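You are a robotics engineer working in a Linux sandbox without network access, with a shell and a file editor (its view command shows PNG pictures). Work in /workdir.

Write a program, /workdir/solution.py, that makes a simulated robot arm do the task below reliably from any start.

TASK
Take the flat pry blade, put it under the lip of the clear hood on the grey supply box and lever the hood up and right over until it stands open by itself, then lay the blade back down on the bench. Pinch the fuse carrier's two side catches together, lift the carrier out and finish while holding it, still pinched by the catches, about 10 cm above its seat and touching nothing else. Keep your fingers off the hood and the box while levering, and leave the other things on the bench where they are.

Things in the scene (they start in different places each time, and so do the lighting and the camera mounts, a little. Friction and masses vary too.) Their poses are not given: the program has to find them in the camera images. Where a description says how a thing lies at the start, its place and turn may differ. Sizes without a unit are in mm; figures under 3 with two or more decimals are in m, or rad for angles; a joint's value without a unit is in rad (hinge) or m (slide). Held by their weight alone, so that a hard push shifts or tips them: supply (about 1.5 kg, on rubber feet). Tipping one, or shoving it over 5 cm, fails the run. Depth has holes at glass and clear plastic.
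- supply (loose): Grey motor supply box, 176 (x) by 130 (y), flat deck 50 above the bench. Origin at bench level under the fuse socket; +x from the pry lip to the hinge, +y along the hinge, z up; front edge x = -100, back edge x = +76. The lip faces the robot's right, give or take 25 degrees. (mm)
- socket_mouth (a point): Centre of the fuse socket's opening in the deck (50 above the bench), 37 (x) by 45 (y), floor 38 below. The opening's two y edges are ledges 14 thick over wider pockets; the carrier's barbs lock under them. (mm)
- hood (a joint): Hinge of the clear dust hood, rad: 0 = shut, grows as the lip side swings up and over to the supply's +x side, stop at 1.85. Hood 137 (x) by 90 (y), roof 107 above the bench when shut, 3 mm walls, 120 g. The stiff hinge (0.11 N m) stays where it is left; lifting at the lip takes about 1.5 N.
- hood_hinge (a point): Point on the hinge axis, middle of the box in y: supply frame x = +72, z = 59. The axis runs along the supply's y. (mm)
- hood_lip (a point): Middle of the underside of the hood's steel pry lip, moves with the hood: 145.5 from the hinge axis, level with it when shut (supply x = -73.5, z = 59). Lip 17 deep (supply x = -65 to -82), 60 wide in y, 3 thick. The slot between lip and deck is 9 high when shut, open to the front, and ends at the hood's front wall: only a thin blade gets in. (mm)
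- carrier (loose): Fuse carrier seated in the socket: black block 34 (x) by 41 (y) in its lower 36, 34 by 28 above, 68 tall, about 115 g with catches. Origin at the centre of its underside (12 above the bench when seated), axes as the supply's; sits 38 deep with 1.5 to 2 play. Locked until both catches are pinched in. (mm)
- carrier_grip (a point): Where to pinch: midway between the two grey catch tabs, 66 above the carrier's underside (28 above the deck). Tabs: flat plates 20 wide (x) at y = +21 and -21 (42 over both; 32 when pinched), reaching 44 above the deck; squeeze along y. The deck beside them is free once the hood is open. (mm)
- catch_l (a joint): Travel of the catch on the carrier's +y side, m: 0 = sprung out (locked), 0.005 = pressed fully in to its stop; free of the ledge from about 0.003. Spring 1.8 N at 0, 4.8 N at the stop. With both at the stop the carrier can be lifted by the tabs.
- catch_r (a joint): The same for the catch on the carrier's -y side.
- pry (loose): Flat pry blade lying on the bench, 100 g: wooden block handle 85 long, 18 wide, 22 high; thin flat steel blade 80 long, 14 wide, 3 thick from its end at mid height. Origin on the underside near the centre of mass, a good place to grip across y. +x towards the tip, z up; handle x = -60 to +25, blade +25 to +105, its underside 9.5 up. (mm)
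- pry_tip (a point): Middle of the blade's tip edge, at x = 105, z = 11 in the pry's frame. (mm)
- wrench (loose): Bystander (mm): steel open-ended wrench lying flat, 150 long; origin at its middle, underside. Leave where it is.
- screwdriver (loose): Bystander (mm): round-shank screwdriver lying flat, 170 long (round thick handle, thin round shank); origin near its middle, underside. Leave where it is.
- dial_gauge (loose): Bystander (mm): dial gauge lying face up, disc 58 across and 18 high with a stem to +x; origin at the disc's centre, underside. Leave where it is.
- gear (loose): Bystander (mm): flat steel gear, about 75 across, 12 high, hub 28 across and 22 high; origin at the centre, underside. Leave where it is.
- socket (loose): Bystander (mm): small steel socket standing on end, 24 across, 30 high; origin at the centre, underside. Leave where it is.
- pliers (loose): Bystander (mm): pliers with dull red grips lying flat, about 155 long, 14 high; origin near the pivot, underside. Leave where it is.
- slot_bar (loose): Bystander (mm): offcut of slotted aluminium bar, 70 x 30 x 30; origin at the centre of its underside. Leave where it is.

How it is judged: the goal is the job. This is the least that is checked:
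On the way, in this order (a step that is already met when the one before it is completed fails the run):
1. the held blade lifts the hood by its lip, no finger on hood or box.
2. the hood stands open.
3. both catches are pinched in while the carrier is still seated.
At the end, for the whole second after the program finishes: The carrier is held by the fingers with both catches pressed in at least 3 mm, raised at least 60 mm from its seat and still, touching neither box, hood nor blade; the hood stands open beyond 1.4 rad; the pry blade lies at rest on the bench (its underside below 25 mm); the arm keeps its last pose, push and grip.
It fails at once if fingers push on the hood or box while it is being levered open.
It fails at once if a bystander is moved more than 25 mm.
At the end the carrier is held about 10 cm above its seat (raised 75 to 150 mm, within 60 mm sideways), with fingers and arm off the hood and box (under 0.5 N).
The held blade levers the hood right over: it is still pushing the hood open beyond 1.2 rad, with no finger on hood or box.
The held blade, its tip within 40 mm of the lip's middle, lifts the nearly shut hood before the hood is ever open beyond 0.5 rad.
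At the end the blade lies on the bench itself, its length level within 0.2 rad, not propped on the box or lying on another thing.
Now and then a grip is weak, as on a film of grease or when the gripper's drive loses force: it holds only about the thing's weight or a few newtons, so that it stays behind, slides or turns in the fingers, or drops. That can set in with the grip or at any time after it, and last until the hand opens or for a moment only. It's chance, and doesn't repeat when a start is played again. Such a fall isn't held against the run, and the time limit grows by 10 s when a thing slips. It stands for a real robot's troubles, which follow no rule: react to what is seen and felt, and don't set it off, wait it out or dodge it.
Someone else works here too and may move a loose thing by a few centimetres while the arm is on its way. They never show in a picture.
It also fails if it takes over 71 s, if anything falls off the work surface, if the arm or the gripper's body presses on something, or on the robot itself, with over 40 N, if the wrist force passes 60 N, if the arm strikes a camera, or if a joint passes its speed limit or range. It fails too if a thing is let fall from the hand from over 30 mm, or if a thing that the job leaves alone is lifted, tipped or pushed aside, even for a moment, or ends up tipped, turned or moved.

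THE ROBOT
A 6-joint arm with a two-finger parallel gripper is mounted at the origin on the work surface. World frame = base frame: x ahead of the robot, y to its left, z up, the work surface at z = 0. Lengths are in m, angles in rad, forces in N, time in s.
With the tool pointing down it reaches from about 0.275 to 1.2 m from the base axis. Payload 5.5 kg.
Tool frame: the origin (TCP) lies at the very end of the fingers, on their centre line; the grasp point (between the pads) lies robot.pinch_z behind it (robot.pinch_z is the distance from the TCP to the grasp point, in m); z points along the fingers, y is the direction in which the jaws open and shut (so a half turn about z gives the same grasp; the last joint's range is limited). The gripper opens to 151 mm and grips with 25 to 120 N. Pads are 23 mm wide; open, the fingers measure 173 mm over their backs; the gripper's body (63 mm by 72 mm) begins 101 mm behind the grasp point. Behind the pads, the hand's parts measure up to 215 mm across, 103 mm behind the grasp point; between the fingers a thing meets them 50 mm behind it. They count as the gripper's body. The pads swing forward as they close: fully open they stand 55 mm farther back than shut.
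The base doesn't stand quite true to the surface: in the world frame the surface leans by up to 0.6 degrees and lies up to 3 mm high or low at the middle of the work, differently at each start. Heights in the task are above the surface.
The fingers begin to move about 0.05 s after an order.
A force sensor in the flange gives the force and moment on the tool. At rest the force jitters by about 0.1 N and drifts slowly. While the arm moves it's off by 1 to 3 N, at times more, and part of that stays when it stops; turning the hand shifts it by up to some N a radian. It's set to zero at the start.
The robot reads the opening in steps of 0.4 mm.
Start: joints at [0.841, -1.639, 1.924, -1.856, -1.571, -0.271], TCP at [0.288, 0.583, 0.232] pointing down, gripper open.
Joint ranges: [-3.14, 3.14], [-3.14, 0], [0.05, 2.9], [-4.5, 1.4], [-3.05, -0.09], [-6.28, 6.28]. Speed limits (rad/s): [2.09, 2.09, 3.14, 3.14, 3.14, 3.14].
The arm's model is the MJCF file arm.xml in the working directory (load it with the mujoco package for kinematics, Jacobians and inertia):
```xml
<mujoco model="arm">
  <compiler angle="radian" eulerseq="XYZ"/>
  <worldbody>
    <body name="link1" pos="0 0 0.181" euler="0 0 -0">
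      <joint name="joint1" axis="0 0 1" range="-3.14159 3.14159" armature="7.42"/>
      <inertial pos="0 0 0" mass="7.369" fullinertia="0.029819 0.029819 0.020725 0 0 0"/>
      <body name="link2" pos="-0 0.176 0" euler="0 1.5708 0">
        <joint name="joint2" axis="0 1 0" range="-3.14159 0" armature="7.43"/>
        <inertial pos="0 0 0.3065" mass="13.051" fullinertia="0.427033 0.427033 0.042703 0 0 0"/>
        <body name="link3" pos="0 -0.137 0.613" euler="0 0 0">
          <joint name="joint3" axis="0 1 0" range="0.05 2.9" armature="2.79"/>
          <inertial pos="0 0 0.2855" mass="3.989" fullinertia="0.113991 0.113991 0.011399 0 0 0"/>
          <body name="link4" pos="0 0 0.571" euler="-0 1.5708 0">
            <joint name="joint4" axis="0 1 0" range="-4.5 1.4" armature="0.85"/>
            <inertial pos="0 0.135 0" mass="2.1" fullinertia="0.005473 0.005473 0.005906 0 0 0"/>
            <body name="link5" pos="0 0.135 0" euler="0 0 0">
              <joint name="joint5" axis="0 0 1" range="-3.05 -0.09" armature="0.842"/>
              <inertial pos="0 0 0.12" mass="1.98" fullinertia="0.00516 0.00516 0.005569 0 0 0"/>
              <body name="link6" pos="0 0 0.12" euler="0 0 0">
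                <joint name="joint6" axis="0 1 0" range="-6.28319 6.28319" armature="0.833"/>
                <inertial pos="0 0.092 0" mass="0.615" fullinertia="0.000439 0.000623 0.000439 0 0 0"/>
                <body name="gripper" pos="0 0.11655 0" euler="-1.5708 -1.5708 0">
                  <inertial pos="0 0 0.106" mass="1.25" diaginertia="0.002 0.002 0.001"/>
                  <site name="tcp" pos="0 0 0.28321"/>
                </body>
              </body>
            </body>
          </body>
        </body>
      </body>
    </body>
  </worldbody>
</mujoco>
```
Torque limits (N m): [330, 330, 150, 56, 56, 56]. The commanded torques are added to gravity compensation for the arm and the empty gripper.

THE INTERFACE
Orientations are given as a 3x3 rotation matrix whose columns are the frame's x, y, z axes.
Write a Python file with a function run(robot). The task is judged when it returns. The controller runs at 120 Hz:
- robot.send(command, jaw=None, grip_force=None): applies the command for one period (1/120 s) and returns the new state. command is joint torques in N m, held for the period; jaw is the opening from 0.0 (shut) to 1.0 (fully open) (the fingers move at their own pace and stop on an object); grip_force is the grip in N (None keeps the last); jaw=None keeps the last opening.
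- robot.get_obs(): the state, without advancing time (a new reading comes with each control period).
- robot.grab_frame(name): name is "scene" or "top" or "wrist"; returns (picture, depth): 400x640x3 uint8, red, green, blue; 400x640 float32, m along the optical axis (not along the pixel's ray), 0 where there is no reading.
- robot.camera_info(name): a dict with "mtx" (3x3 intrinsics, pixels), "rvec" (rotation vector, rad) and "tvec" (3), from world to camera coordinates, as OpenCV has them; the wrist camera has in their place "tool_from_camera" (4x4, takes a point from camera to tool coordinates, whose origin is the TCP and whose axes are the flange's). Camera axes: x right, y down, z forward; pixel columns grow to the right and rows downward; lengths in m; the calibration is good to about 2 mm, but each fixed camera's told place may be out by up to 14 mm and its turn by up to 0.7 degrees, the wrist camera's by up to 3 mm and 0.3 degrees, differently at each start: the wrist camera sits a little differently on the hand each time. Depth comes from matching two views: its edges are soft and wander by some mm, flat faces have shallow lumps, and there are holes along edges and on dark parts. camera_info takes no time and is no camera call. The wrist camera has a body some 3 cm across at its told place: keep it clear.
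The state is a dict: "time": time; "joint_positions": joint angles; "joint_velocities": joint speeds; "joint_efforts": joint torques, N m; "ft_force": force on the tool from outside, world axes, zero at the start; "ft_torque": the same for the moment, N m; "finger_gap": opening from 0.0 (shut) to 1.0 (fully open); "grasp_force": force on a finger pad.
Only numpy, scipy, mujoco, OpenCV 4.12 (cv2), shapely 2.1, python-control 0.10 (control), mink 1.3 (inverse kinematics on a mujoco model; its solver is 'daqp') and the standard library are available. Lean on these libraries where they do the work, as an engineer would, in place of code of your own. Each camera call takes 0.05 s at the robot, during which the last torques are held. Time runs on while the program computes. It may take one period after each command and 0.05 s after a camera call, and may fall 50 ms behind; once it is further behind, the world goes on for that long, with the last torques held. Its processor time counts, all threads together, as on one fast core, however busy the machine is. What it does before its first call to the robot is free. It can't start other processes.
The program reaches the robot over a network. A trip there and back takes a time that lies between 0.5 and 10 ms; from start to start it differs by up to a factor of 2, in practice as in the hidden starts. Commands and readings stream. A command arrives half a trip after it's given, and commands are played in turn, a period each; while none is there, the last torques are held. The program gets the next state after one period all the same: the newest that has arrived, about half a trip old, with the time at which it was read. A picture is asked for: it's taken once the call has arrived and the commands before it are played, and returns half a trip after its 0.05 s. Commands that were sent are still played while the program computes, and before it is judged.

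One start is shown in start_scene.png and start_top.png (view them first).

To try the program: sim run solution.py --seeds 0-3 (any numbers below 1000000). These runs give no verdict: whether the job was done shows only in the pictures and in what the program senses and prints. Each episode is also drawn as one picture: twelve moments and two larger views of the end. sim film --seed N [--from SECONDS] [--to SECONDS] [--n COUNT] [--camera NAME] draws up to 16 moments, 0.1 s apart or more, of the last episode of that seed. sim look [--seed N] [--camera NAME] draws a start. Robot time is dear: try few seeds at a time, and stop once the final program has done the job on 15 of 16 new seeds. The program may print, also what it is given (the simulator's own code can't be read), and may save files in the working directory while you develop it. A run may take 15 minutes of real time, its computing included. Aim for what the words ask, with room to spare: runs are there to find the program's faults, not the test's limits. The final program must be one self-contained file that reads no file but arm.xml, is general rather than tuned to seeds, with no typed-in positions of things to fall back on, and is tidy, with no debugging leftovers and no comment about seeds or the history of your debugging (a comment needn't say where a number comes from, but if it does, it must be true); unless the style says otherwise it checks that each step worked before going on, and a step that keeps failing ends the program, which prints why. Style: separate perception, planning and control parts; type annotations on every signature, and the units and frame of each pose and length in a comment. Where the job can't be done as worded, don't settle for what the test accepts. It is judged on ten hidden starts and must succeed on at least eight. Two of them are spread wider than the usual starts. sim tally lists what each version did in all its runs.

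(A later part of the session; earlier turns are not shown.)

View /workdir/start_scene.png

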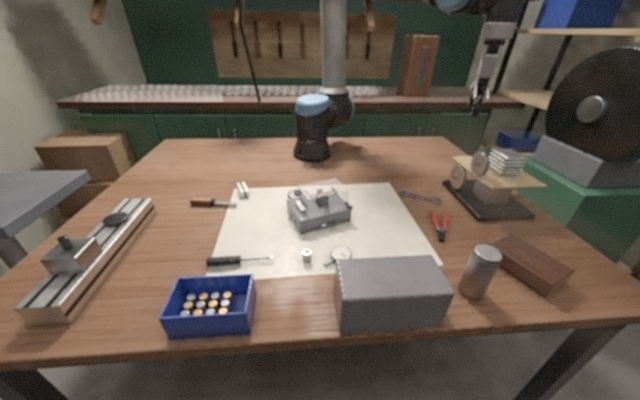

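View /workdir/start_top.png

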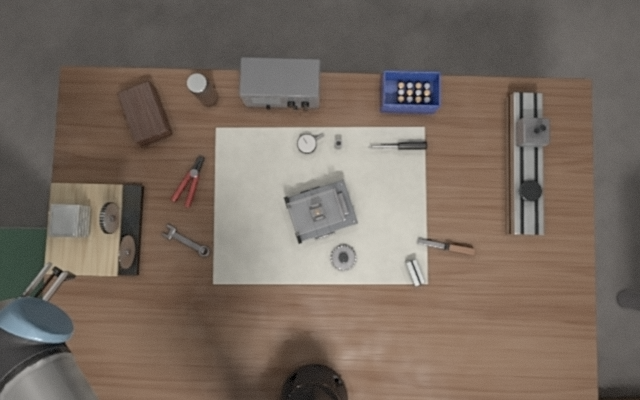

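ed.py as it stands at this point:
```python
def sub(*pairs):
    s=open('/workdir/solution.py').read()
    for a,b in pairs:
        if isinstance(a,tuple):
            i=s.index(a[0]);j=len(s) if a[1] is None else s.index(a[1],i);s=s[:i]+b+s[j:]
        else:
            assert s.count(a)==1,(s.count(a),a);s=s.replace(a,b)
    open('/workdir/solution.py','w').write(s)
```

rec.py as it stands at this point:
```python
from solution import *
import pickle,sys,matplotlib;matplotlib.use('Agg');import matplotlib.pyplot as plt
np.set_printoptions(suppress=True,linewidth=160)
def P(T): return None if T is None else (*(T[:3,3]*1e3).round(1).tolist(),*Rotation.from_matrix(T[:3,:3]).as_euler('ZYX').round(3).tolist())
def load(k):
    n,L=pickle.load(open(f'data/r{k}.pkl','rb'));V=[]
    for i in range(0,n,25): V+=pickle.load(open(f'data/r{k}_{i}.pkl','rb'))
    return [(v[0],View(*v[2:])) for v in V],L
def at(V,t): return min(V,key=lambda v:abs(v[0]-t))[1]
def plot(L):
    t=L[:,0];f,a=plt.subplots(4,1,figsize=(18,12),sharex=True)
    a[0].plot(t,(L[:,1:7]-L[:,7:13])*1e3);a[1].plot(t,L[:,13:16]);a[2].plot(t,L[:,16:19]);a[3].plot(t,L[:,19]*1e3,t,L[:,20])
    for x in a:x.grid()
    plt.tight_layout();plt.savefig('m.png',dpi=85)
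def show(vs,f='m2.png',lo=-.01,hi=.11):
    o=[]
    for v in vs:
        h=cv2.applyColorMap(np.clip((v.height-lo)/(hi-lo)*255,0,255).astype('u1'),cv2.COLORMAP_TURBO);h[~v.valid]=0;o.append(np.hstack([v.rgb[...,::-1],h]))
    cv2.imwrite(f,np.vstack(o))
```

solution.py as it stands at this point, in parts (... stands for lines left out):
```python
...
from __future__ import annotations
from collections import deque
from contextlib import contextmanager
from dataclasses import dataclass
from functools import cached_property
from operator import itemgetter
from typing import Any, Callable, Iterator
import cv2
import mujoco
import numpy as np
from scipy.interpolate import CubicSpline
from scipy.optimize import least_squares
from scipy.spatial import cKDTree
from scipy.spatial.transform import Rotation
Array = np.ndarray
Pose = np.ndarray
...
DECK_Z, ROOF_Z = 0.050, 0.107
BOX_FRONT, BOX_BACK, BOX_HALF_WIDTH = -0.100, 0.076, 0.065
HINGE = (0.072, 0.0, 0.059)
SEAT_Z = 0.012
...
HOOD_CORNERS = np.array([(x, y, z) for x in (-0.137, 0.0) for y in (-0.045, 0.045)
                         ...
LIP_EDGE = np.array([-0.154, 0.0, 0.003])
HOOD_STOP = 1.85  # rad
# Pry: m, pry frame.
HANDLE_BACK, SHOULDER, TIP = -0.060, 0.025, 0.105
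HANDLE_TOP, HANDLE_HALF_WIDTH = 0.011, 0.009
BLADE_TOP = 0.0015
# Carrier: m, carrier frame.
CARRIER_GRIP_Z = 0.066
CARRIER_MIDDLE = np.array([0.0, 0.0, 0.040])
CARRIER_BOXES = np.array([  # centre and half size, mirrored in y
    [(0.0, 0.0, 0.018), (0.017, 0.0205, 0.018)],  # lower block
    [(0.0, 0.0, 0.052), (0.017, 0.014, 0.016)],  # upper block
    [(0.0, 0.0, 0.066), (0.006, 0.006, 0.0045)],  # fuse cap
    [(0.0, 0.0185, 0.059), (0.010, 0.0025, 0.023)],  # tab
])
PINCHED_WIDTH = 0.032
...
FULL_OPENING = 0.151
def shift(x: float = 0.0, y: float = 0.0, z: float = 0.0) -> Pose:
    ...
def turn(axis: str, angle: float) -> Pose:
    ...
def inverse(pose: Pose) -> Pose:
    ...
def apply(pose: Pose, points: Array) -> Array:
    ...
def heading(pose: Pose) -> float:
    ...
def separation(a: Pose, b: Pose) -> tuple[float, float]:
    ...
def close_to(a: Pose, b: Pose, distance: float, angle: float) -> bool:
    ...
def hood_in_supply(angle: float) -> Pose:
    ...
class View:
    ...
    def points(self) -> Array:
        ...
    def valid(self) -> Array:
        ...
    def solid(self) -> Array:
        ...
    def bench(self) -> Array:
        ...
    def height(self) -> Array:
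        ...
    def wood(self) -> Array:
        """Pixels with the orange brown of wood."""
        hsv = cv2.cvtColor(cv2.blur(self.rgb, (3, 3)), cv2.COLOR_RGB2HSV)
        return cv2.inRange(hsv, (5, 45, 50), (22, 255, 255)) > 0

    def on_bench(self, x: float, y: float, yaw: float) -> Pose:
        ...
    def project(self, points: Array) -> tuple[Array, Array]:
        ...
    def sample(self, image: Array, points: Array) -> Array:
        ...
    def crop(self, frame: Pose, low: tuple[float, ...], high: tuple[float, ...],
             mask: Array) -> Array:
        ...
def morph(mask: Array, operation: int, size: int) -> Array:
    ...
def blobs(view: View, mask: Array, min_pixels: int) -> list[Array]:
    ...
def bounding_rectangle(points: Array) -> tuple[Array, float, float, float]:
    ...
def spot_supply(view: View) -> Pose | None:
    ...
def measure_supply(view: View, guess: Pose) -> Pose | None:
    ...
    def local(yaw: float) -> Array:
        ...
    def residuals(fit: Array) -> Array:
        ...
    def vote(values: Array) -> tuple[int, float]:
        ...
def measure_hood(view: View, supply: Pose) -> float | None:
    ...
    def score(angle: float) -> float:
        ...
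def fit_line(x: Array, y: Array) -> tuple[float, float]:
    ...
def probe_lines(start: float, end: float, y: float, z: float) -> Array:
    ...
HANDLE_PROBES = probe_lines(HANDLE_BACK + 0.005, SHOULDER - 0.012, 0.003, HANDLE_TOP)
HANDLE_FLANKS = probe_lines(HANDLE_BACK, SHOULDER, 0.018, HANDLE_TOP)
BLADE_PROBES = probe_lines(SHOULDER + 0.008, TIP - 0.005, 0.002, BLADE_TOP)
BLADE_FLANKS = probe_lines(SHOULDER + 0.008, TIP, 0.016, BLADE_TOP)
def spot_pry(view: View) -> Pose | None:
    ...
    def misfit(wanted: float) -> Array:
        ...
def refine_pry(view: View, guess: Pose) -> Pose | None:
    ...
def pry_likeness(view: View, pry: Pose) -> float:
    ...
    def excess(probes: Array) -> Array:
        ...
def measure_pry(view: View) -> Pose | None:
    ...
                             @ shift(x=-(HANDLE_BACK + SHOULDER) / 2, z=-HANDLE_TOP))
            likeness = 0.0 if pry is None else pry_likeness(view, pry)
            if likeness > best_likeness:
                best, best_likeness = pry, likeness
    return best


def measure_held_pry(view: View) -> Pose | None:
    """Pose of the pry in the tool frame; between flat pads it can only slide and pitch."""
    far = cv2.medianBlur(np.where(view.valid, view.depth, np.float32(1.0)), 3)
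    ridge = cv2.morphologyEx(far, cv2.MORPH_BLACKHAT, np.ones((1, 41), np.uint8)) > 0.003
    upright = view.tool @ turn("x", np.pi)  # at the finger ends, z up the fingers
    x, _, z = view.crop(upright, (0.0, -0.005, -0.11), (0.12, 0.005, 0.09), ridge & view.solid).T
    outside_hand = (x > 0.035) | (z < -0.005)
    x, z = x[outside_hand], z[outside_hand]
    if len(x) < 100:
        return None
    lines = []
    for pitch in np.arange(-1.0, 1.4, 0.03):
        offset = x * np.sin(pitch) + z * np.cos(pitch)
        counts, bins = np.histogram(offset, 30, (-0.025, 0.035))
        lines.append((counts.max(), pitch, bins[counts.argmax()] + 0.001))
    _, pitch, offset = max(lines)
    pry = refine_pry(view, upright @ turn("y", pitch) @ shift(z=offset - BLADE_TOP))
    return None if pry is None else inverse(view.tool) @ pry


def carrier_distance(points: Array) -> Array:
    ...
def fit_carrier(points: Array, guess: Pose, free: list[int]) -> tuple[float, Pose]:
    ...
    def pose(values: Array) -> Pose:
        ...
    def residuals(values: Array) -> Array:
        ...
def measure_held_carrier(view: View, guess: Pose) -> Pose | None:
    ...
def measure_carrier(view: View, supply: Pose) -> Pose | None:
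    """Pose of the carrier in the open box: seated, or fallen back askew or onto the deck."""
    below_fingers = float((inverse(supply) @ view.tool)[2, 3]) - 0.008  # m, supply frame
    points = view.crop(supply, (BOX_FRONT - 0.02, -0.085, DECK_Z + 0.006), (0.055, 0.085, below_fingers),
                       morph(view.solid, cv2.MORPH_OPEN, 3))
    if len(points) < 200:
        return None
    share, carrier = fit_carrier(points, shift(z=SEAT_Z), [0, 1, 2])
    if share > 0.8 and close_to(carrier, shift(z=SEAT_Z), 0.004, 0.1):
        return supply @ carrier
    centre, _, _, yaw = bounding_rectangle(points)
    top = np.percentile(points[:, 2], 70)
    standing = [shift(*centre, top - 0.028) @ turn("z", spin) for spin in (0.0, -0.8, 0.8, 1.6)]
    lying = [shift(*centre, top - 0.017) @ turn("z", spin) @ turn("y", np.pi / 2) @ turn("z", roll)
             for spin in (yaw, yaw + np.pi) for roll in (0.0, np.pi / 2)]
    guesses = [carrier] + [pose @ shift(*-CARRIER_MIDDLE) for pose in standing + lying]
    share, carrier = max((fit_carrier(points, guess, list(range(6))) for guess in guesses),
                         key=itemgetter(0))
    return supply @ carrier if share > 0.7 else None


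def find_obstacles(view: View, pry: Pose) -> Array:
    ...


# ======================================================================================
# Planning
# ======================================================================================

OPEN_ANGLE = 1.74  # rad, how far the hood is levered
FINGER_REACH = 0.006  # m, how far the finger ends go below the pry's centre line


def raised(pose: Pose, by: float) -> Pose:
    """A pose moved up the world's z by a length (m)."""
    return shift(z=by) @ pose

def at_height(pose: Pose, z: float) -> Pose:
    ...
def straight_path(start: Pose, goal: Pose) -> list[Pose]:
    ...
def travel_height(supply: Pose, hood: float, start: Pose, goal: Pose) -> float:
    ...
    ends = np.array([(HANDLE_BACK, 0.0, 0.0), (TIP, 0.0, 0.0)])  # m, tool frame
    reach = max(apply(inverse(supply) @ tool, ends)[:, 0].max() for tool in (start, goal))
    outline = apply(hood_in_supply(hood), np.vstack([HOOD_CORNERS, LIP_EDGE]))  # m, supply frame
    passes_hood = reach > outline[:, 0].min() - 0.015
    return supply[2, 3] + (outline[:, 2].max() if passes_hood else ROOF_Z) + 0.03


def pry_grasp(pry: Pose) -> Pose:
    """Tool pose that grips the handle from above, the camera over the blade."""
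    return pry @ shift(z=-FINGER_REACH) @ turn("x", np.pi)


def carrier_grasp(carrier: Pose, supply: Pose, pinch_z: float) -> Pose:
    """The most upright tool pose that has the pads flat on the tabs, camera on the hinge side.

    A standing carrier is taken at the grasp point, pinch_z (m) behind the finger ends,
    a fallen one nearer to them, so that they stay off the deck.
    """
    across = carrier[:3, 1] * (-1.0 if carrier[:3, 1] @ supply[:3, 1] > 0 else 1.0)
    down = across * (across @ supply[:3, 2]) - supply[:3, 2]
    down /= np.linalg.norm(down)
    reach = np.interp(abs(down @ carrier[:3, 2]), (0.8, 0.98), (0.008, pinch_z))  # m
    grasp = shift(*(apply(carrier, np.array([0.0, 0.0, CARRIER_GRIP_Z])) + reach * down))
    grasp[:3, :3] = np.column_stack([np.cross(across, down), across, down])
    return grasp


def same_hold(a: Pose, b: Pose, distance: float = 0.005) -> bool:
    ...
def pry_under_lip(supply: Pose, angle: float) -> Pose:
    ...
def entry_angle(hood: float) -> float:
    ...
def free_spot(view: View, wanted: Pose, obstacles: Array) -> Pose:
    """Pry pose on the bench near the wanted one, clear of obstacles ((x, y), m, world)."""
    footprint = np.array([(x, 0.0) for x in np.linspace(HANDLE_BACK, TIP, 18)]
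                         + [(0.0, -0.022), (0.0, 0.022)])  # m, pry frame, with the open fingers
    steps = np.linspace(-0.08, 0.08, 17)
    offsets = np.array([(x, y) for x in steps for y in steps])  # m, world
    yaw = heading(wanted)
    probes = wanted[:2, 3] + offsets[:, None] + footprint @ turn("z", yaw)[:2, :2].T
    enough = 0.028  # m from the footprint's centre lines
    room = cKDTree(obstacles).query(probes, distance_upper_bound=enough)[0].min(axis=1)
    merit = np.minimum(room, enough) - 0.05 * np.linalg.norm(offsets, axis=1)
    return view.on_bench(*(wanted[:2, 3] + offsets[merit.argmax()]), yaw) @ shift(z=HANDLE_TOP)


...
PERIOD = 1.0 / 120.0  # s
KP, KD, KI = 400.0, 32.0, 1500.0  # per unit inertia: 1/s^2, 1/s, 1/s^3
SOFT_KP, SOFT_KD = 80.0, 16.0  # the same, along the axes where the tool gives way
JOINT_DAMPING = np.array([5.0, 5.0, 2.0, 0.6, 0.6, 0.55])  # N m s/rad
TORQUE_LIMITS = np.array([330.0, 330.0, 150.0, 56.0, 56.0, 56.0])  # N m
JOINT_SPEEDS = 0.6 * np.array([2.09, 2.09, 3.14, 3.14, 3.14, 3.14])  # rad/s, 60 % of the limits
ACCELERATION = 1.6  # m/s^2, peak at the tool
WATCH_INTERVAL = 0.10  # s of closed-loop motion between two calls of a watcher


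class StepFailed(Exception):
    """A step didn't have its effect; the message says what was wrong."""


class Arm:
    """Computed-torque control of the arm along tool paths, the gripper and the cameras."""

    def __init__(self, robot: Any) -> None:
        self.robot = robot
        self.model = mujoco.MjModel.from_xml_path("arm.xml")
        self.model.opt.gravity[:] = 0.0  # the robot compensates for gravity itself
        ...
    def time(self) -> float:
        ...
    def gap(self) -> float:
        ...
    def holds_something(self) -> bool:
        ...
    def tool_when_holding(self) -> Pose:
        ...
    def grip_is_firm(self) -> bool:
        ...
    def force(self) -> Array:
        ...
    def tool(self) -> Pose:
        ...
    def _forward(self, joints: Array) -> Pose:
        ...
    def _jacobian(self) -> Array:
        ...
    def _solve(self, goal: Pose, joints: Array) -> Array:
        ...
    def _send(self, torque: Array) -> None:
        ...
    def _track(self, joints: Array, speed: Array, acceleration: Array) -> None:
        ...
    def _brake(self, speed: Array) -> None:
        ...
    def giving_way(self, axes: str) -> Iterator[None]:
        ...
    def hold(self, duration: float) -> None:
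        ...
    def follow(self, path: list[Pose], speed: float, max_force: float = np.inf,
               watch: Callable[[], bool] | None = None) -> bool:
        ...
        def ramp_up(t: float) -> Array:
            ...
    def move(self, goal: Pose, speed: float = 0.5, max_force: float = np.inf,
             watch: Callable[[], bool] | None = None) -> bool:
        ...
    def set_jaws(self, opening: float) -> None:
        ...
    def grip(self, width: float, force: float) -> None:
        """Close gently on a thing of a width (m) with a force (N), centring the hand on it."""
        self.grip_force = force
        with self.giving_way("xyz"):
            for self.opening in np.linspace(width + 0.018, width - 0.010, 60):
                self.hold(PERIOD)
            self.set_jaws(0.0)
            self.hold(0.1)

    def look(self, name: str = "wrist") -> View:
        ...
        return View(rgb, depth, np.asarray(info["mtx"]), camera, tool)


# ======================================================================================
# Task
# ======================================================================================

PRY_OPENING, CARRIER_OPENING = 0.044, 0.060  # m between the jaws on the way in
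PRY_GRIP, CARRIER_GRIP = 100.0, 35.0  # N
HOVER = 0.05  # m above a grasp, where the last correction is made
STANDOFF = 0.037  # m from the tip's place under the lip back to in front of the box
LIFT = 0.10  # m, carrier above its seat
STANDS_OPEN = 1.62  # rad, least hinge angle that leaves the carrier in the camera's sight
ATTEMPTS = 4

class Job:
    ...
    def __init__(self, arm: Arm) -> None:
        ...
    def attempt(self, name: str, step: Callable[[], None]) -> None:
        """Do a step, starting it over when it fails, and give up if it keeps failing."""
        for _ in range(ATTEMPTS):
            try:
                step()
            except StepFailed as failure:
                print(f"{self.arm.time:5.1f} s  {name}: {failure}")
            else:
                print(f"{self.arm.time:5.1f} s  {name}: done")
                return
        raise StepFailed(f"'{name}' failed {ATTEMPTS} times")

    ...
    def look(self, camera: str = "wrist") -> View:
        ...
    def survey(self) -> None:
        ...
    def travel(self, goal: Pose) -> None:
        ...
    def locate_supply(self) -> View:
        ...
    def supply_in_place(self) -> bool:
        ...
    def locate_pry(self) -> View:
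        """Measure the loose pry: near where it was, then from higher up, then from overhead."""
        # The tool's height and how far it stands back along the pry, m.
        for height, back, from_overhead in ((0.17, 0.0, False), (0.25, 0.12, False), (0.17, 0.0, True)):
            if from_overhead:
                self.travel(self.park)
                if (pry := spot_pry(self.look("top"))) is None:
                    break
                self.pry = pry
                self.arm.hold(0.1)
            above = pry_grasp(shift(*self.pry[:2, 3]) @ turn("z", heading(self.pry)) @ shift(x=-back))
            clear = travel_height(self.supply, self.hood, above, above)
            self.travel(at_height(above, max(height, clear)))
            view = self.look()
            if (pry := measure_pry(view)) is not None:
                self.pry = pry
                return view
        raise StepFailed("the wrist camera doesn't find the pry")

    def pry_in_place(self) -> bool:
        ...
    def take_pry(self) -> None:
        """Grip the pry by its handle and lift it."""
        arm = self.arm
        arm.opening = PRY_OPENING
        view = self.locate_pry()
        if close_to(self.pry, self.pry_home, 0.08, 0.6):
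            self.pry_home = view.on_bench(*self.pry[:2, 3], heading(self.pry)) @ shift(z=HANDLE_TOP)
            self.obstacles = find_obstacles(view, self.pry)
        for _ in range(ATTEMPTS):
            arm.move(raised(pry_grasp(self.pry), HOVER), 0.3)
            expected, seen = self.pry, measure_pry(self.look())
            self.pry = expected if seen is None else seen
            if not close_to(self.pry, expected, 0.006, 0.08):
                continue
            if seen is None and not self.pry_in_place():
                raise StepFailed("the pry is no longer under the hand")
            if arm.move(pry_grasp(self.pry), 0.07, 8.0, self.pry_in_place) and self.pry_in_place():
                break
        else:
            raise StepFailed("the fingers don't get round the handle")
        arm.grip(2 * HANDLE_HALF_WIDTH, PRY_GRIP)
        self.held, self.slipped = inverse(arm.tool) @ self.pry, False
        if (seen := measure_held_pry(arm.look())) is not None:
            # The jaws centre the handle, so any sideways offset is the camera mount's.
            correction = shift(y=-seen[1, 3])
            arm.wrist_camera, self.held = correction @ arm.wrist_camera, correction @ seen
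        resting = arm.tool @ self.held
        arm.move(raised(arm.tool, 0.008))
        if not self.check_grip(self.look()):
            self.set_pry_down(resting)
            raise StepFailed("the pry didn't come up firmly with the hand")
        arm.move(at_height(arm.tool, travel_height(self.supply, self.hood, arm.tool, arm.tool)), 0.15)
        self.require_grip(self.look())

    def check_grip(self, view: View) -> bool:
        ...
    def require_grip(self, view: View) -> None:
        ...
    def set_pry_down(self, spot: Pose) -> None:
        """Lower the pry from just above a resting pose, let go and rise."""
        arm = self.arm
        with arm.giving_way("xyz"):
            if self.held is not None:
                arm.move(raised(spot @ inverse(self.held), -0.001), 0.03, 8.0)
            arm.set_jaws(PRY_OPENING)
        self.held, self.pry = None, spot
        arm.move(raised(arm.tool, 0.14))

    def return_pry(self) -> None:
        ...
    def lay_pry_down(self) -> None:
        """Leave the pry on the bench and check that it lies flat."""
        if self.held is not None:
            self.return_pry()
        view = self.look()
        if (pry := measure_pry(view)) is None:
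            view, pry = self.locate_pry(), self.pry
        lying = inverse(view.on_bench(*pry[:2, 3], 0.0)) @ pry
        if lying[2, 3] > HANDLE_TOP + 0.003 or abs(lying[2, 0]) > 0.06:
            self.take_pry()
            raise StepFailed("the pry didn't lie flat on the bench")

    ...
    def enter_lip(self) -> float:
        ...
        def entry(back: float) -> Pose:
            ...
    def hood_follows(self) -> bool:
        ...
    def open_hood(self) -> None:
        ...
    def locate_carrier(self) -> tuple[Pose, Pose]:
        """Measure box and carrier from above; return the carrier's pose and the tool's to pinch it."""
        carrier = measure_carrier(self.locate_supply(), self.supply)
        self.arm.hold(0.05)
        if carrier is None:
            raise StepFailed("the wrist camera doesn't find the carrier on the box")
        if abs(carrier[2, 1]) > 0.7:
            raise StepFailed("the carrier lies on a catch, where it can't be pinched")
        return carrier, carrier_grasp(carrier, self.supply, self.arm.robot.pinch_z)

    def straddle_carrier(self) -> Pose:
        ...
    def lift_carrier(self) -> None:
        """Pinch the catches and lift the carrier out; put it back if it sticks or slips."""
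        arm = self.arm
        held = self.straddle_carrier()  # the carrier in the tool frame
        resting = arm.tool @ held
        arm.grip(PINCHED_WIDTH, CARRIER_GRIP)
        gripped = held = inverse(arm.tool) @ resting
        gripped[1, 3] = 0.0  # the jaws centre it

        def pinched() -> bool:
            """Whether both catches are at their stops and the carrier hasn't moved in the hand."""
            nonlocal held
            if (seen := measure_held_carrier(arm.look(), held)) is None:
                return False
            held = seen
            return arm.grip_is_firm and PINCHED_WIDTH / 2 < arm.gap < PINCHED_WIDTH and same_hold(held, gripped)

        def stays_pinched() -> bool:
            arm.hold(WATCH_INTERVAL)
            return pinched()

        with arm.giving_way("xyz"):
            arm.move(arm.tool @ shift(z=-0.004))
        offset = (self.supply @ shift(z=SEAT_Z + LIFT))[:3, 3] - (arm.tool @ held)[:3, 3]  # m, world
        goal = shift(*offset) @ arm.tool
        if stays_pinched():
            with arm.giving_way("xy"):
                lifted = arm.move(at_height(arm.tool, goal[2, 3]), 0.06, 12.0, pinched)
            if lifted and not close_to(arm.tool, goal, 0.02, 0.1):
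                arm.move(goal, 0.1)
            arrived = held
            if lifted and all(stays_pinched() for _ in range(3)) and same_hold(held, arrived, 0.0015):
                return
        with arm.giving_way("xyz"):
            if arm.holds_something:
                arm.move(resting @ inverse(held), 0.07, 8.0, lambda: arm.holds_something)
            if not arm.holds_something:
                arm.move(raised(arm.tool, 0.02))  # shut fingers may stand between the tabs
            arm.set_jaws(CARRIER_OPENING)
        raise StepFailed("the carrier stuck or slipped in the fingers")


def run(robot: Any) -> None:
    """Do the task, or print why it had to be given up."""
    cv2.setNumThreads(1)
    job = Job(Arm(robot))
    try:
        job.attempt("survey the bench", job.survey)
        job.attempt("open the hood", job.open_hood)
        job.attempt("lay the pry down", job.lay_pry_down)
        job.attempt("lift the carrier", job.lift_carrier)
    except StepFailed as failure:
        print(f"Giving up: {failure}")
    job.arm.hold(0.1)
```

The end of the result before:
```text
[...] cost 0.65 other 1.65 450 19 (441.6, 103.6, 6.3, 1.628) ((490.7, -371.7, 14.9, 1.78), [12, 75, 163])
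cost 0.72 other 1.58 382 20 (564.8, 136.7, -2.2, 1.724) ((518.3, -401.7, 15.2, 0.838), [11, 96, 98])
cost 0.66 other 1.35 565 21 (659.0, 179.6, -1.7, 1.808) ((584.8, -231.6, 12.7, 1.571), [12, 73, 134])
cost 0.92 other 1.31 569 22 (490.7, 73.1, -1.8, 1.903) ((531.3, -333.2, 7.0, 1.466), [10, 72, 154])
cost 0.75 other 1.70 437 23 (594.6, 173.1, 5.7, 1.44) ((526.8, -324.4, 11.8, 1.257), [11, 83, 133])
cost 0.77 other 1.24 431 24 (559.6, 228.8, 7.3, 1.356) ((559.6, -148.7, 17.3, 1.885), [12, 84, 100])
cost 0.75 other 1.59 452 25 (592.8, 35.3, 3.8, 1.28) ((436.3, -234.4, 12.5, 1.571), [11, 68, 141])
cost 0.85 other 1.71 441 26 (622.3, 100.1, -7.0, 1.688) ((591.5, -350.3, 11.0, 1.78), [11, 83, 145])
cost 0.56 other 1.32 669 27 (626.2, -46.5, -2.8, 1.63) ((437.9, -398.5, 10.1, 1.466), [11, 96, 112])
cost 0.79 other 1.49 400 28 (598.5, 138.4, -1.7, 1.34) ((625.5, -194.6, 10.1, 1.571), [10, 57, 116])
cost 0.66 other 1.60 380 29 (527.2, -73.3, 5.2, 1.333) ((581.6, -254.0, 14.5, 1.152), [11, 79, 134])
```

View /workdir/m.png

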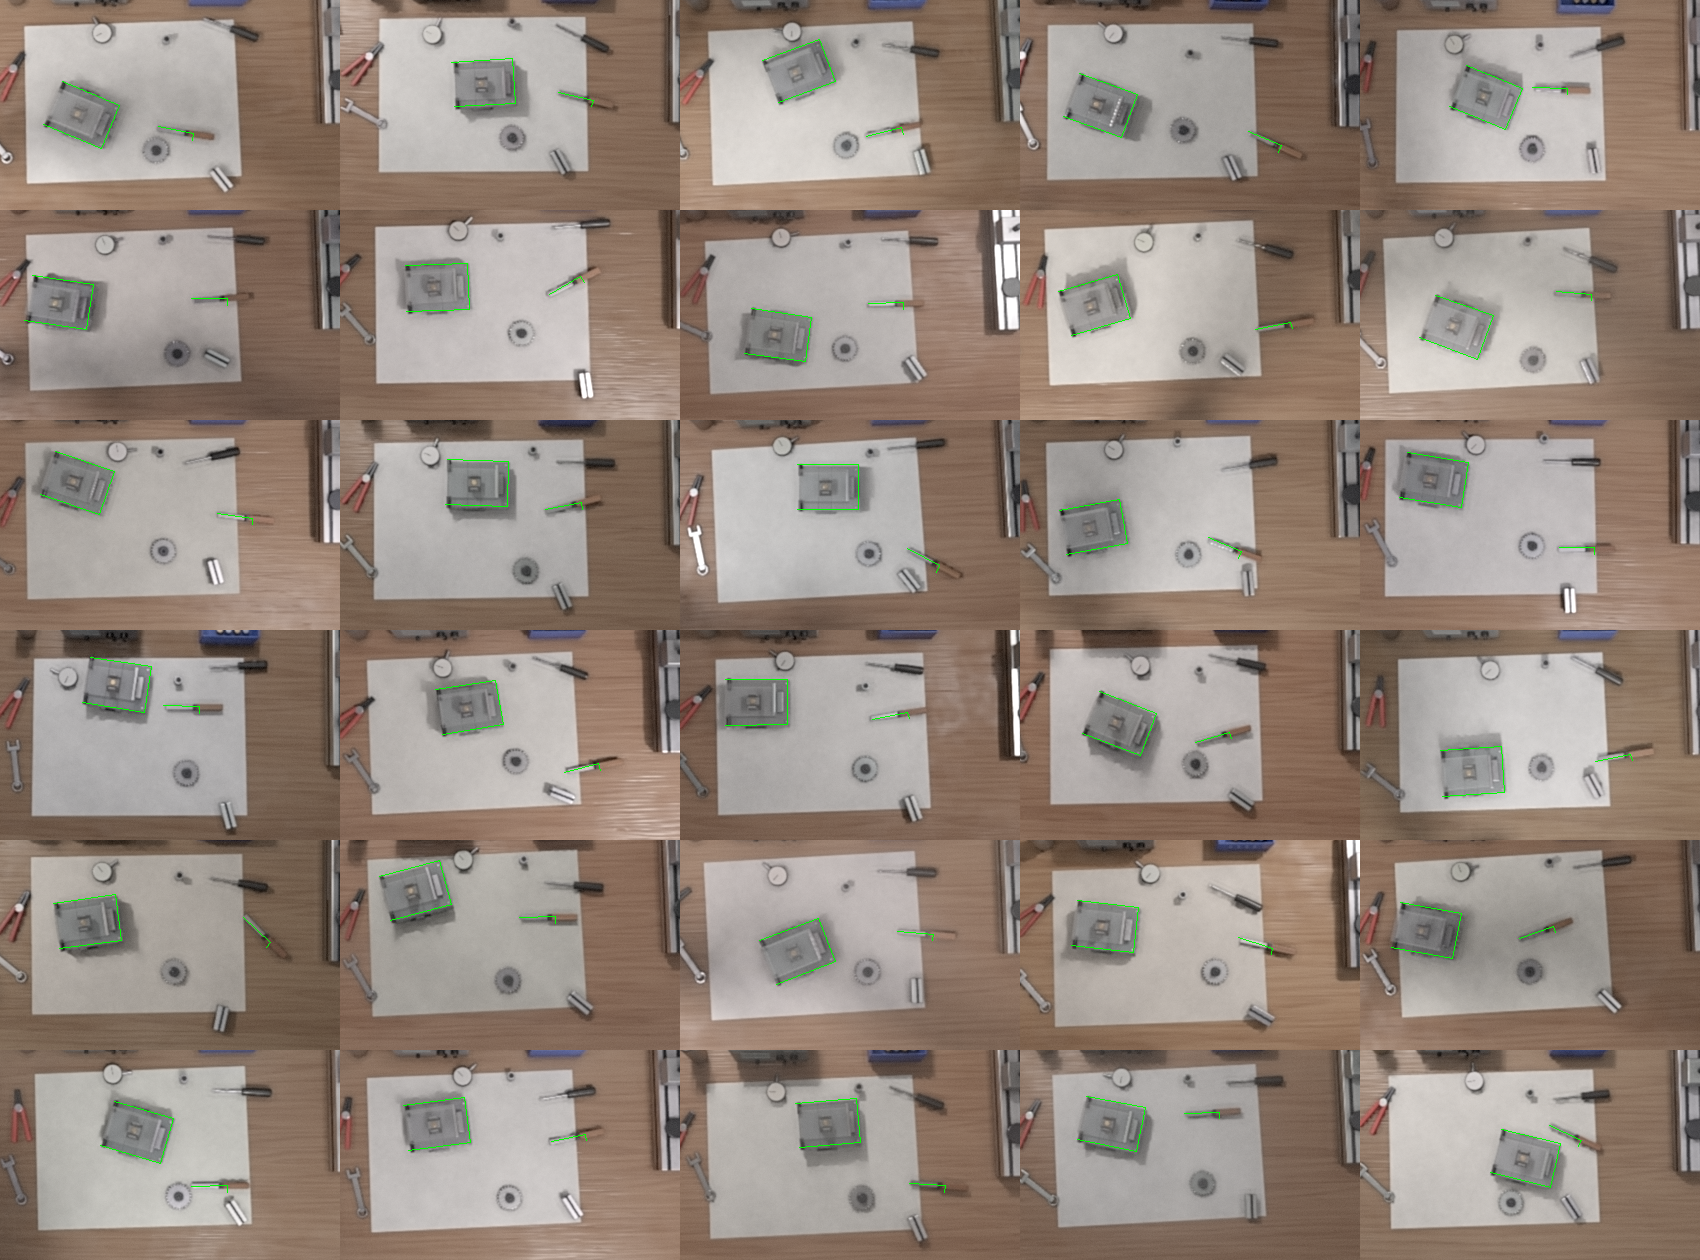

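```bash
cd /workdir; python - <<'E'
from ed import sub
sub(
('(5, 45, 50)','(5, 38, 50)'),
(('''    share, carrier = fit_carrier(points, shift(z=SEAT_Z)''','    standing = '),'''    centre, _, _, yaw = bounding_rectangle(points)
    top = np.percentile(points[:, 2], 70)
    share, carrier = fit_carrier(points, shift(0.0, np.median(points[:, 1]), top - CARRIER_TOP), [0, 2])
    if share > 0.8 and np.abs(carrier[:2, 3]).max() < 0.004:  # upright in the socket
        return supply @ carrier
'''),
('CARRIER_GRIP_Z = 0.066','CARRIER_GRIP_Z, CARRIER_TOP = 0.066, 0.068'),
('def measure_held_pry','''def pry_lies_on_its_side(view: View) -> bool:
    """Whether a wrist view shows the pry on the bench with its blade on edge, as after a fall."""
    face = view.valid & (np.abs(view.height - 2 * HANDLE_HALF_WIDTH) < 0.002)
    for points in blobs(view, morph(morph(face, cv2.MORPH_CLOSE, 3), cv2.MORPH_OPEN, 7), 150):
        _, length, width, _ = bounding_rectangle(points)
        if 0.07 < length < 0.095 and 0.015 < width < 0.028 and view.sample(view.wood, points).mean() > 0.5:
            return True
    return False


def measure_held_pry'''),
('def carrier_grasp','''def roomy_pry_grasp(pry: Pose, obstacles: Array) -> Pose:
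    """Grasp nearest the pry's balance point that keeps the fingers off obstacles ((x, y), m, world)."""
    places = np.linspace(-0.035, 0.010, 10)  # m along the handle
    backs = np.array([[(x + edge, side * FINGER_BACK, 0.0) for edge in (-0.011, 0.0, 0.011)
                       for side in (-1, 1)] for x in places])  # m, pry frame
    merit = clearance(apply(pry, backs)[..., :2], obstacles, 0.010) - 0.1 * np.abs(places)
    return pry_grasp(pry @ shift(x=places[merit.argmax()]))


def carrier_grasp'''),
('def pry_grasp','''def clearance(outlines: Array, obstacles: Array, enough: float) -> Array:
    """Least distance of each outline from the obstacles, capped at `enough`; (x, y), m, world."""
    distances = cKDTree(obstacles).query(outlines, distance_upper_bound=enough)[0]
    return np.minimum(distances.min(axis=1), enough)


def pry_grasp'''),
(('    enough = 0.028','    return view.on_bench(*(wanted'),'''    merit = clearance(probes, obstacles, 0.028) - 0.05 * np.linalg.norm(offsets, axis=1)
'''),
('[(0.0, -0.022), (0.0, 0.022)])  # m, pry frame, with the open fingers','[(0.0, -FINGER_BACK), (0.0, FINGER_BACK)])  # m, pry frame'),
('PRY_OPENING, CARRIER_OPENING = 0.044, 0.060  # m between the jaws on the way in\n',''),
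('FINGER_REACH = ','''PRY_OPENING, CARRIER_OPENING = 0.032, 0.060  # m between the jaws on the way in and out
FINGER_BACK = PRY_OPENING / 2 + 0.011  # m from the tool's centre line
FINGER_REACH = '''),
('np.linspace(width + 0.018, width - 0.010, 60)','np.arange(self.opening, width - 0.010, -CLOSING_SPEED * PERIOD)'),
('WATCH_INTERVAL = ','CLOSING_SPEED = 0.055  # m/s, of the jaws onto a thing\nWATCH_INTERVAL = '),
('''class Arm:''','''class CannotGoOn(Exception):
    """Trying again won't help; the message says why."""


class Arm:'''),
('''raise StepFailed(f"'{name}' failed''','''raise CannotGoOn(f"'{name}' failed'''),
('''    except StepFailed as failure:
        print(f"Giving''','''    except CannotGoOn as failure:
        print(f"Giving'''),
('raise StepFailed("the carrier lies on a catch','raise CannotGoOn("the carrier lies on a catch'),
('''            if (pry := measure_pry(view)) is not None:
                self.pry = pry
''','''            if pry_lies_on_its_side(view):
                return view
            if (pry := measure_pry(view)) is not None:
                self.pry = pry
'''),
('"""Measure the loose pry: near where it was, then from higher up, then from overhead."""','"""Get a view of the loose pry: where it was, then from farther off, then from overhead."""'),
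(('        if close_to(self.pry, self.pry_home','            expected, seen'),'''        if pry_lies_on_its_side(view):
            raise CannotGoOn("the pry has fallen on its side, and on edge the blade doesn't fit the slot")
        obstacles = find_obstacles(view, self.pry)
        if close_to(self.pry, self.pry_home, 0.08, 0.6):
            self.pry_home = view.on_bench(*self.pry[:2, 3], heading(self.pry)) @ shift(z=HANDLE_TOP)
            self.obstacles = obstacles
        for _ in range(ATTEMPTS):
            arm.move(raised(roomy_pry_grasp(self.pry, obstacles), HOVER), 0.3)
'''),
('''            if arm.move(pry_grasp(self.pry), 0.07''','''            grasp = roomy_pry_grasp(self.pry, obstacles)
            if arm.move(grasp, 0.07'''),
('''        if (pry := measure_pry(view)) is None:
            view, pry = self.locate_pry(), self.pry
''','''        if (pry := measure_pry(view)) is None:
            view, pry = self.locate_pry(), self.pry
        if pry_lies_on_its_side(view):
            return
'''),
('''        gripped = held = inverse(arm.tool) @ resting
        gripped[1, 3] = 0.0  # the jaws centre it
''','''        held = inverse(arm.tool) @ resting
        held[1, 3] = 0.0  # the jaws centre it
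        with arm.giving_way("xyz"):
            arm.move(arm.tool @ shift(z=-0.004))  # takes the load off its seat
        gripped = measure_held_carrier(self.look(), held)
'''),
('''        with arm.giving_way("xyz"):
            arm.move(arm.tool @ shift(z=-0.004))
        offset''','''        offset'''),
('        if stays_pinched():','        if gripped is not None and stays_pinched():'),
)
E
cat > t6.py <<'E'
from rec import *
import shutil,glob
for k in range(4):
    V,L=load(k);s=spot_supply(V[0][1]);print(k,'side',[round(t,1) for t,v in V[1:] if pry_lies_on_its_side(v)])
    for t,v in V[1:]:
        l=L[np.searchsorted(L[:,0],t)-1];m=measure_supply(v,s);s=s if m is None else m
        if t>22 and l[19]>.055 and (inverse(s)@v.tool)[2,3]>.108: c=measure_carrier(v,s);print(round(t,1),c is not None and P(inverse(s)@c))
for f in glob.glob('keep/*'):shutil.copy(f,'data')
for k in (0,1):
    V,L=load(k);print(k,'side',[round(t,1) for t,v in V[1:] if pry_lies_on_its_side(v)])
E
python t6.py
```

```text
0 side []
24.6 (-1.8, -0.1, 12.3, 0.0, 0.0, -0.0)
25.4 (-0.1, -0.2, 12.3, -0.0, 0.0, 0.0)
31.1 (0.1, -0.7, 36.5, -0.0, 0.0, -0.0)
31.8 (0.1, 0.3, 36.3, 0.0, 0.0, 0.0)
32.3 (-0.4, -1.8, 36.4, -0.0, 0.0, 0.0)
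32.5 (-0.2, -1.3, 36.0, 0.0, 0.0, 0.0)
1 side []
23.9 (-0.4, 0.9, 12.6, 0.0, 0.0, 0.0)
24.6 (0.0, 0.1, 12.5, -0.0, 0.0, 0.0)
30.7 (0.3, 1.2, 36.7, -0.0, 0.0, -0.0)
31.4 (-0.6, 1.6, 36.6, -0.0, 0.0, -0.0)
31.9 (-0.2, 2.1, 36.7, 0.0, 0.0, 0.0)
32.0 (-1.2, -0.7, 35.7, 0.0, 0.0, 0.0)
2 side []
36.5 (-0.1, 0.5, 12.9, -0.0, 0.0, -0.0)
37.2 (0.2, 0.1, 12.7, -0.0, 0.0, 0.0)
3 side []
24.9 (0.7, -0.2, 12.5, -0.0, 0.0, -0.0)
25.6 (0.1, -0.3, 12.3, 0.0, 0.0, 0.0)
32.5 (0.2, -1.6, 36.4, 0.0, 0.0, -0.0)
33.2 (-1.2, -1.9, 36.4, 0.0, 0.0, 0.0)
33.7 (-0.5, -1.3, 36.4, -0.0, 0.0, -0.0)
33.9 (-0.4, -2.0, 35.5, -0.0, 0.0, 0.0)
38.2 (0.9, -1.3, 36.5, -0.0, 0.0, 0.0)
39.9 (-0.3, -2.1, 36.4, -0.0, 0.0, 0.0)
42.8 (0.1, -0.7, 36.4, -0.0, 0.0, 0.0)
43.6 (-0.8, -0.5, 36.4, -0.0, 0.0, 0.0)
44.1 (0.0, -1.0, 36.4, 0.0, 0.0, 0.0)
44.3 (0.4, -1.7, 35.9, -0.0, 0.0, -0.0)
0 side [8.9, 9.8, 9.9, 11.0, 11.9, 12.0, 13.1, 14.1]
1 side [14.7]
```

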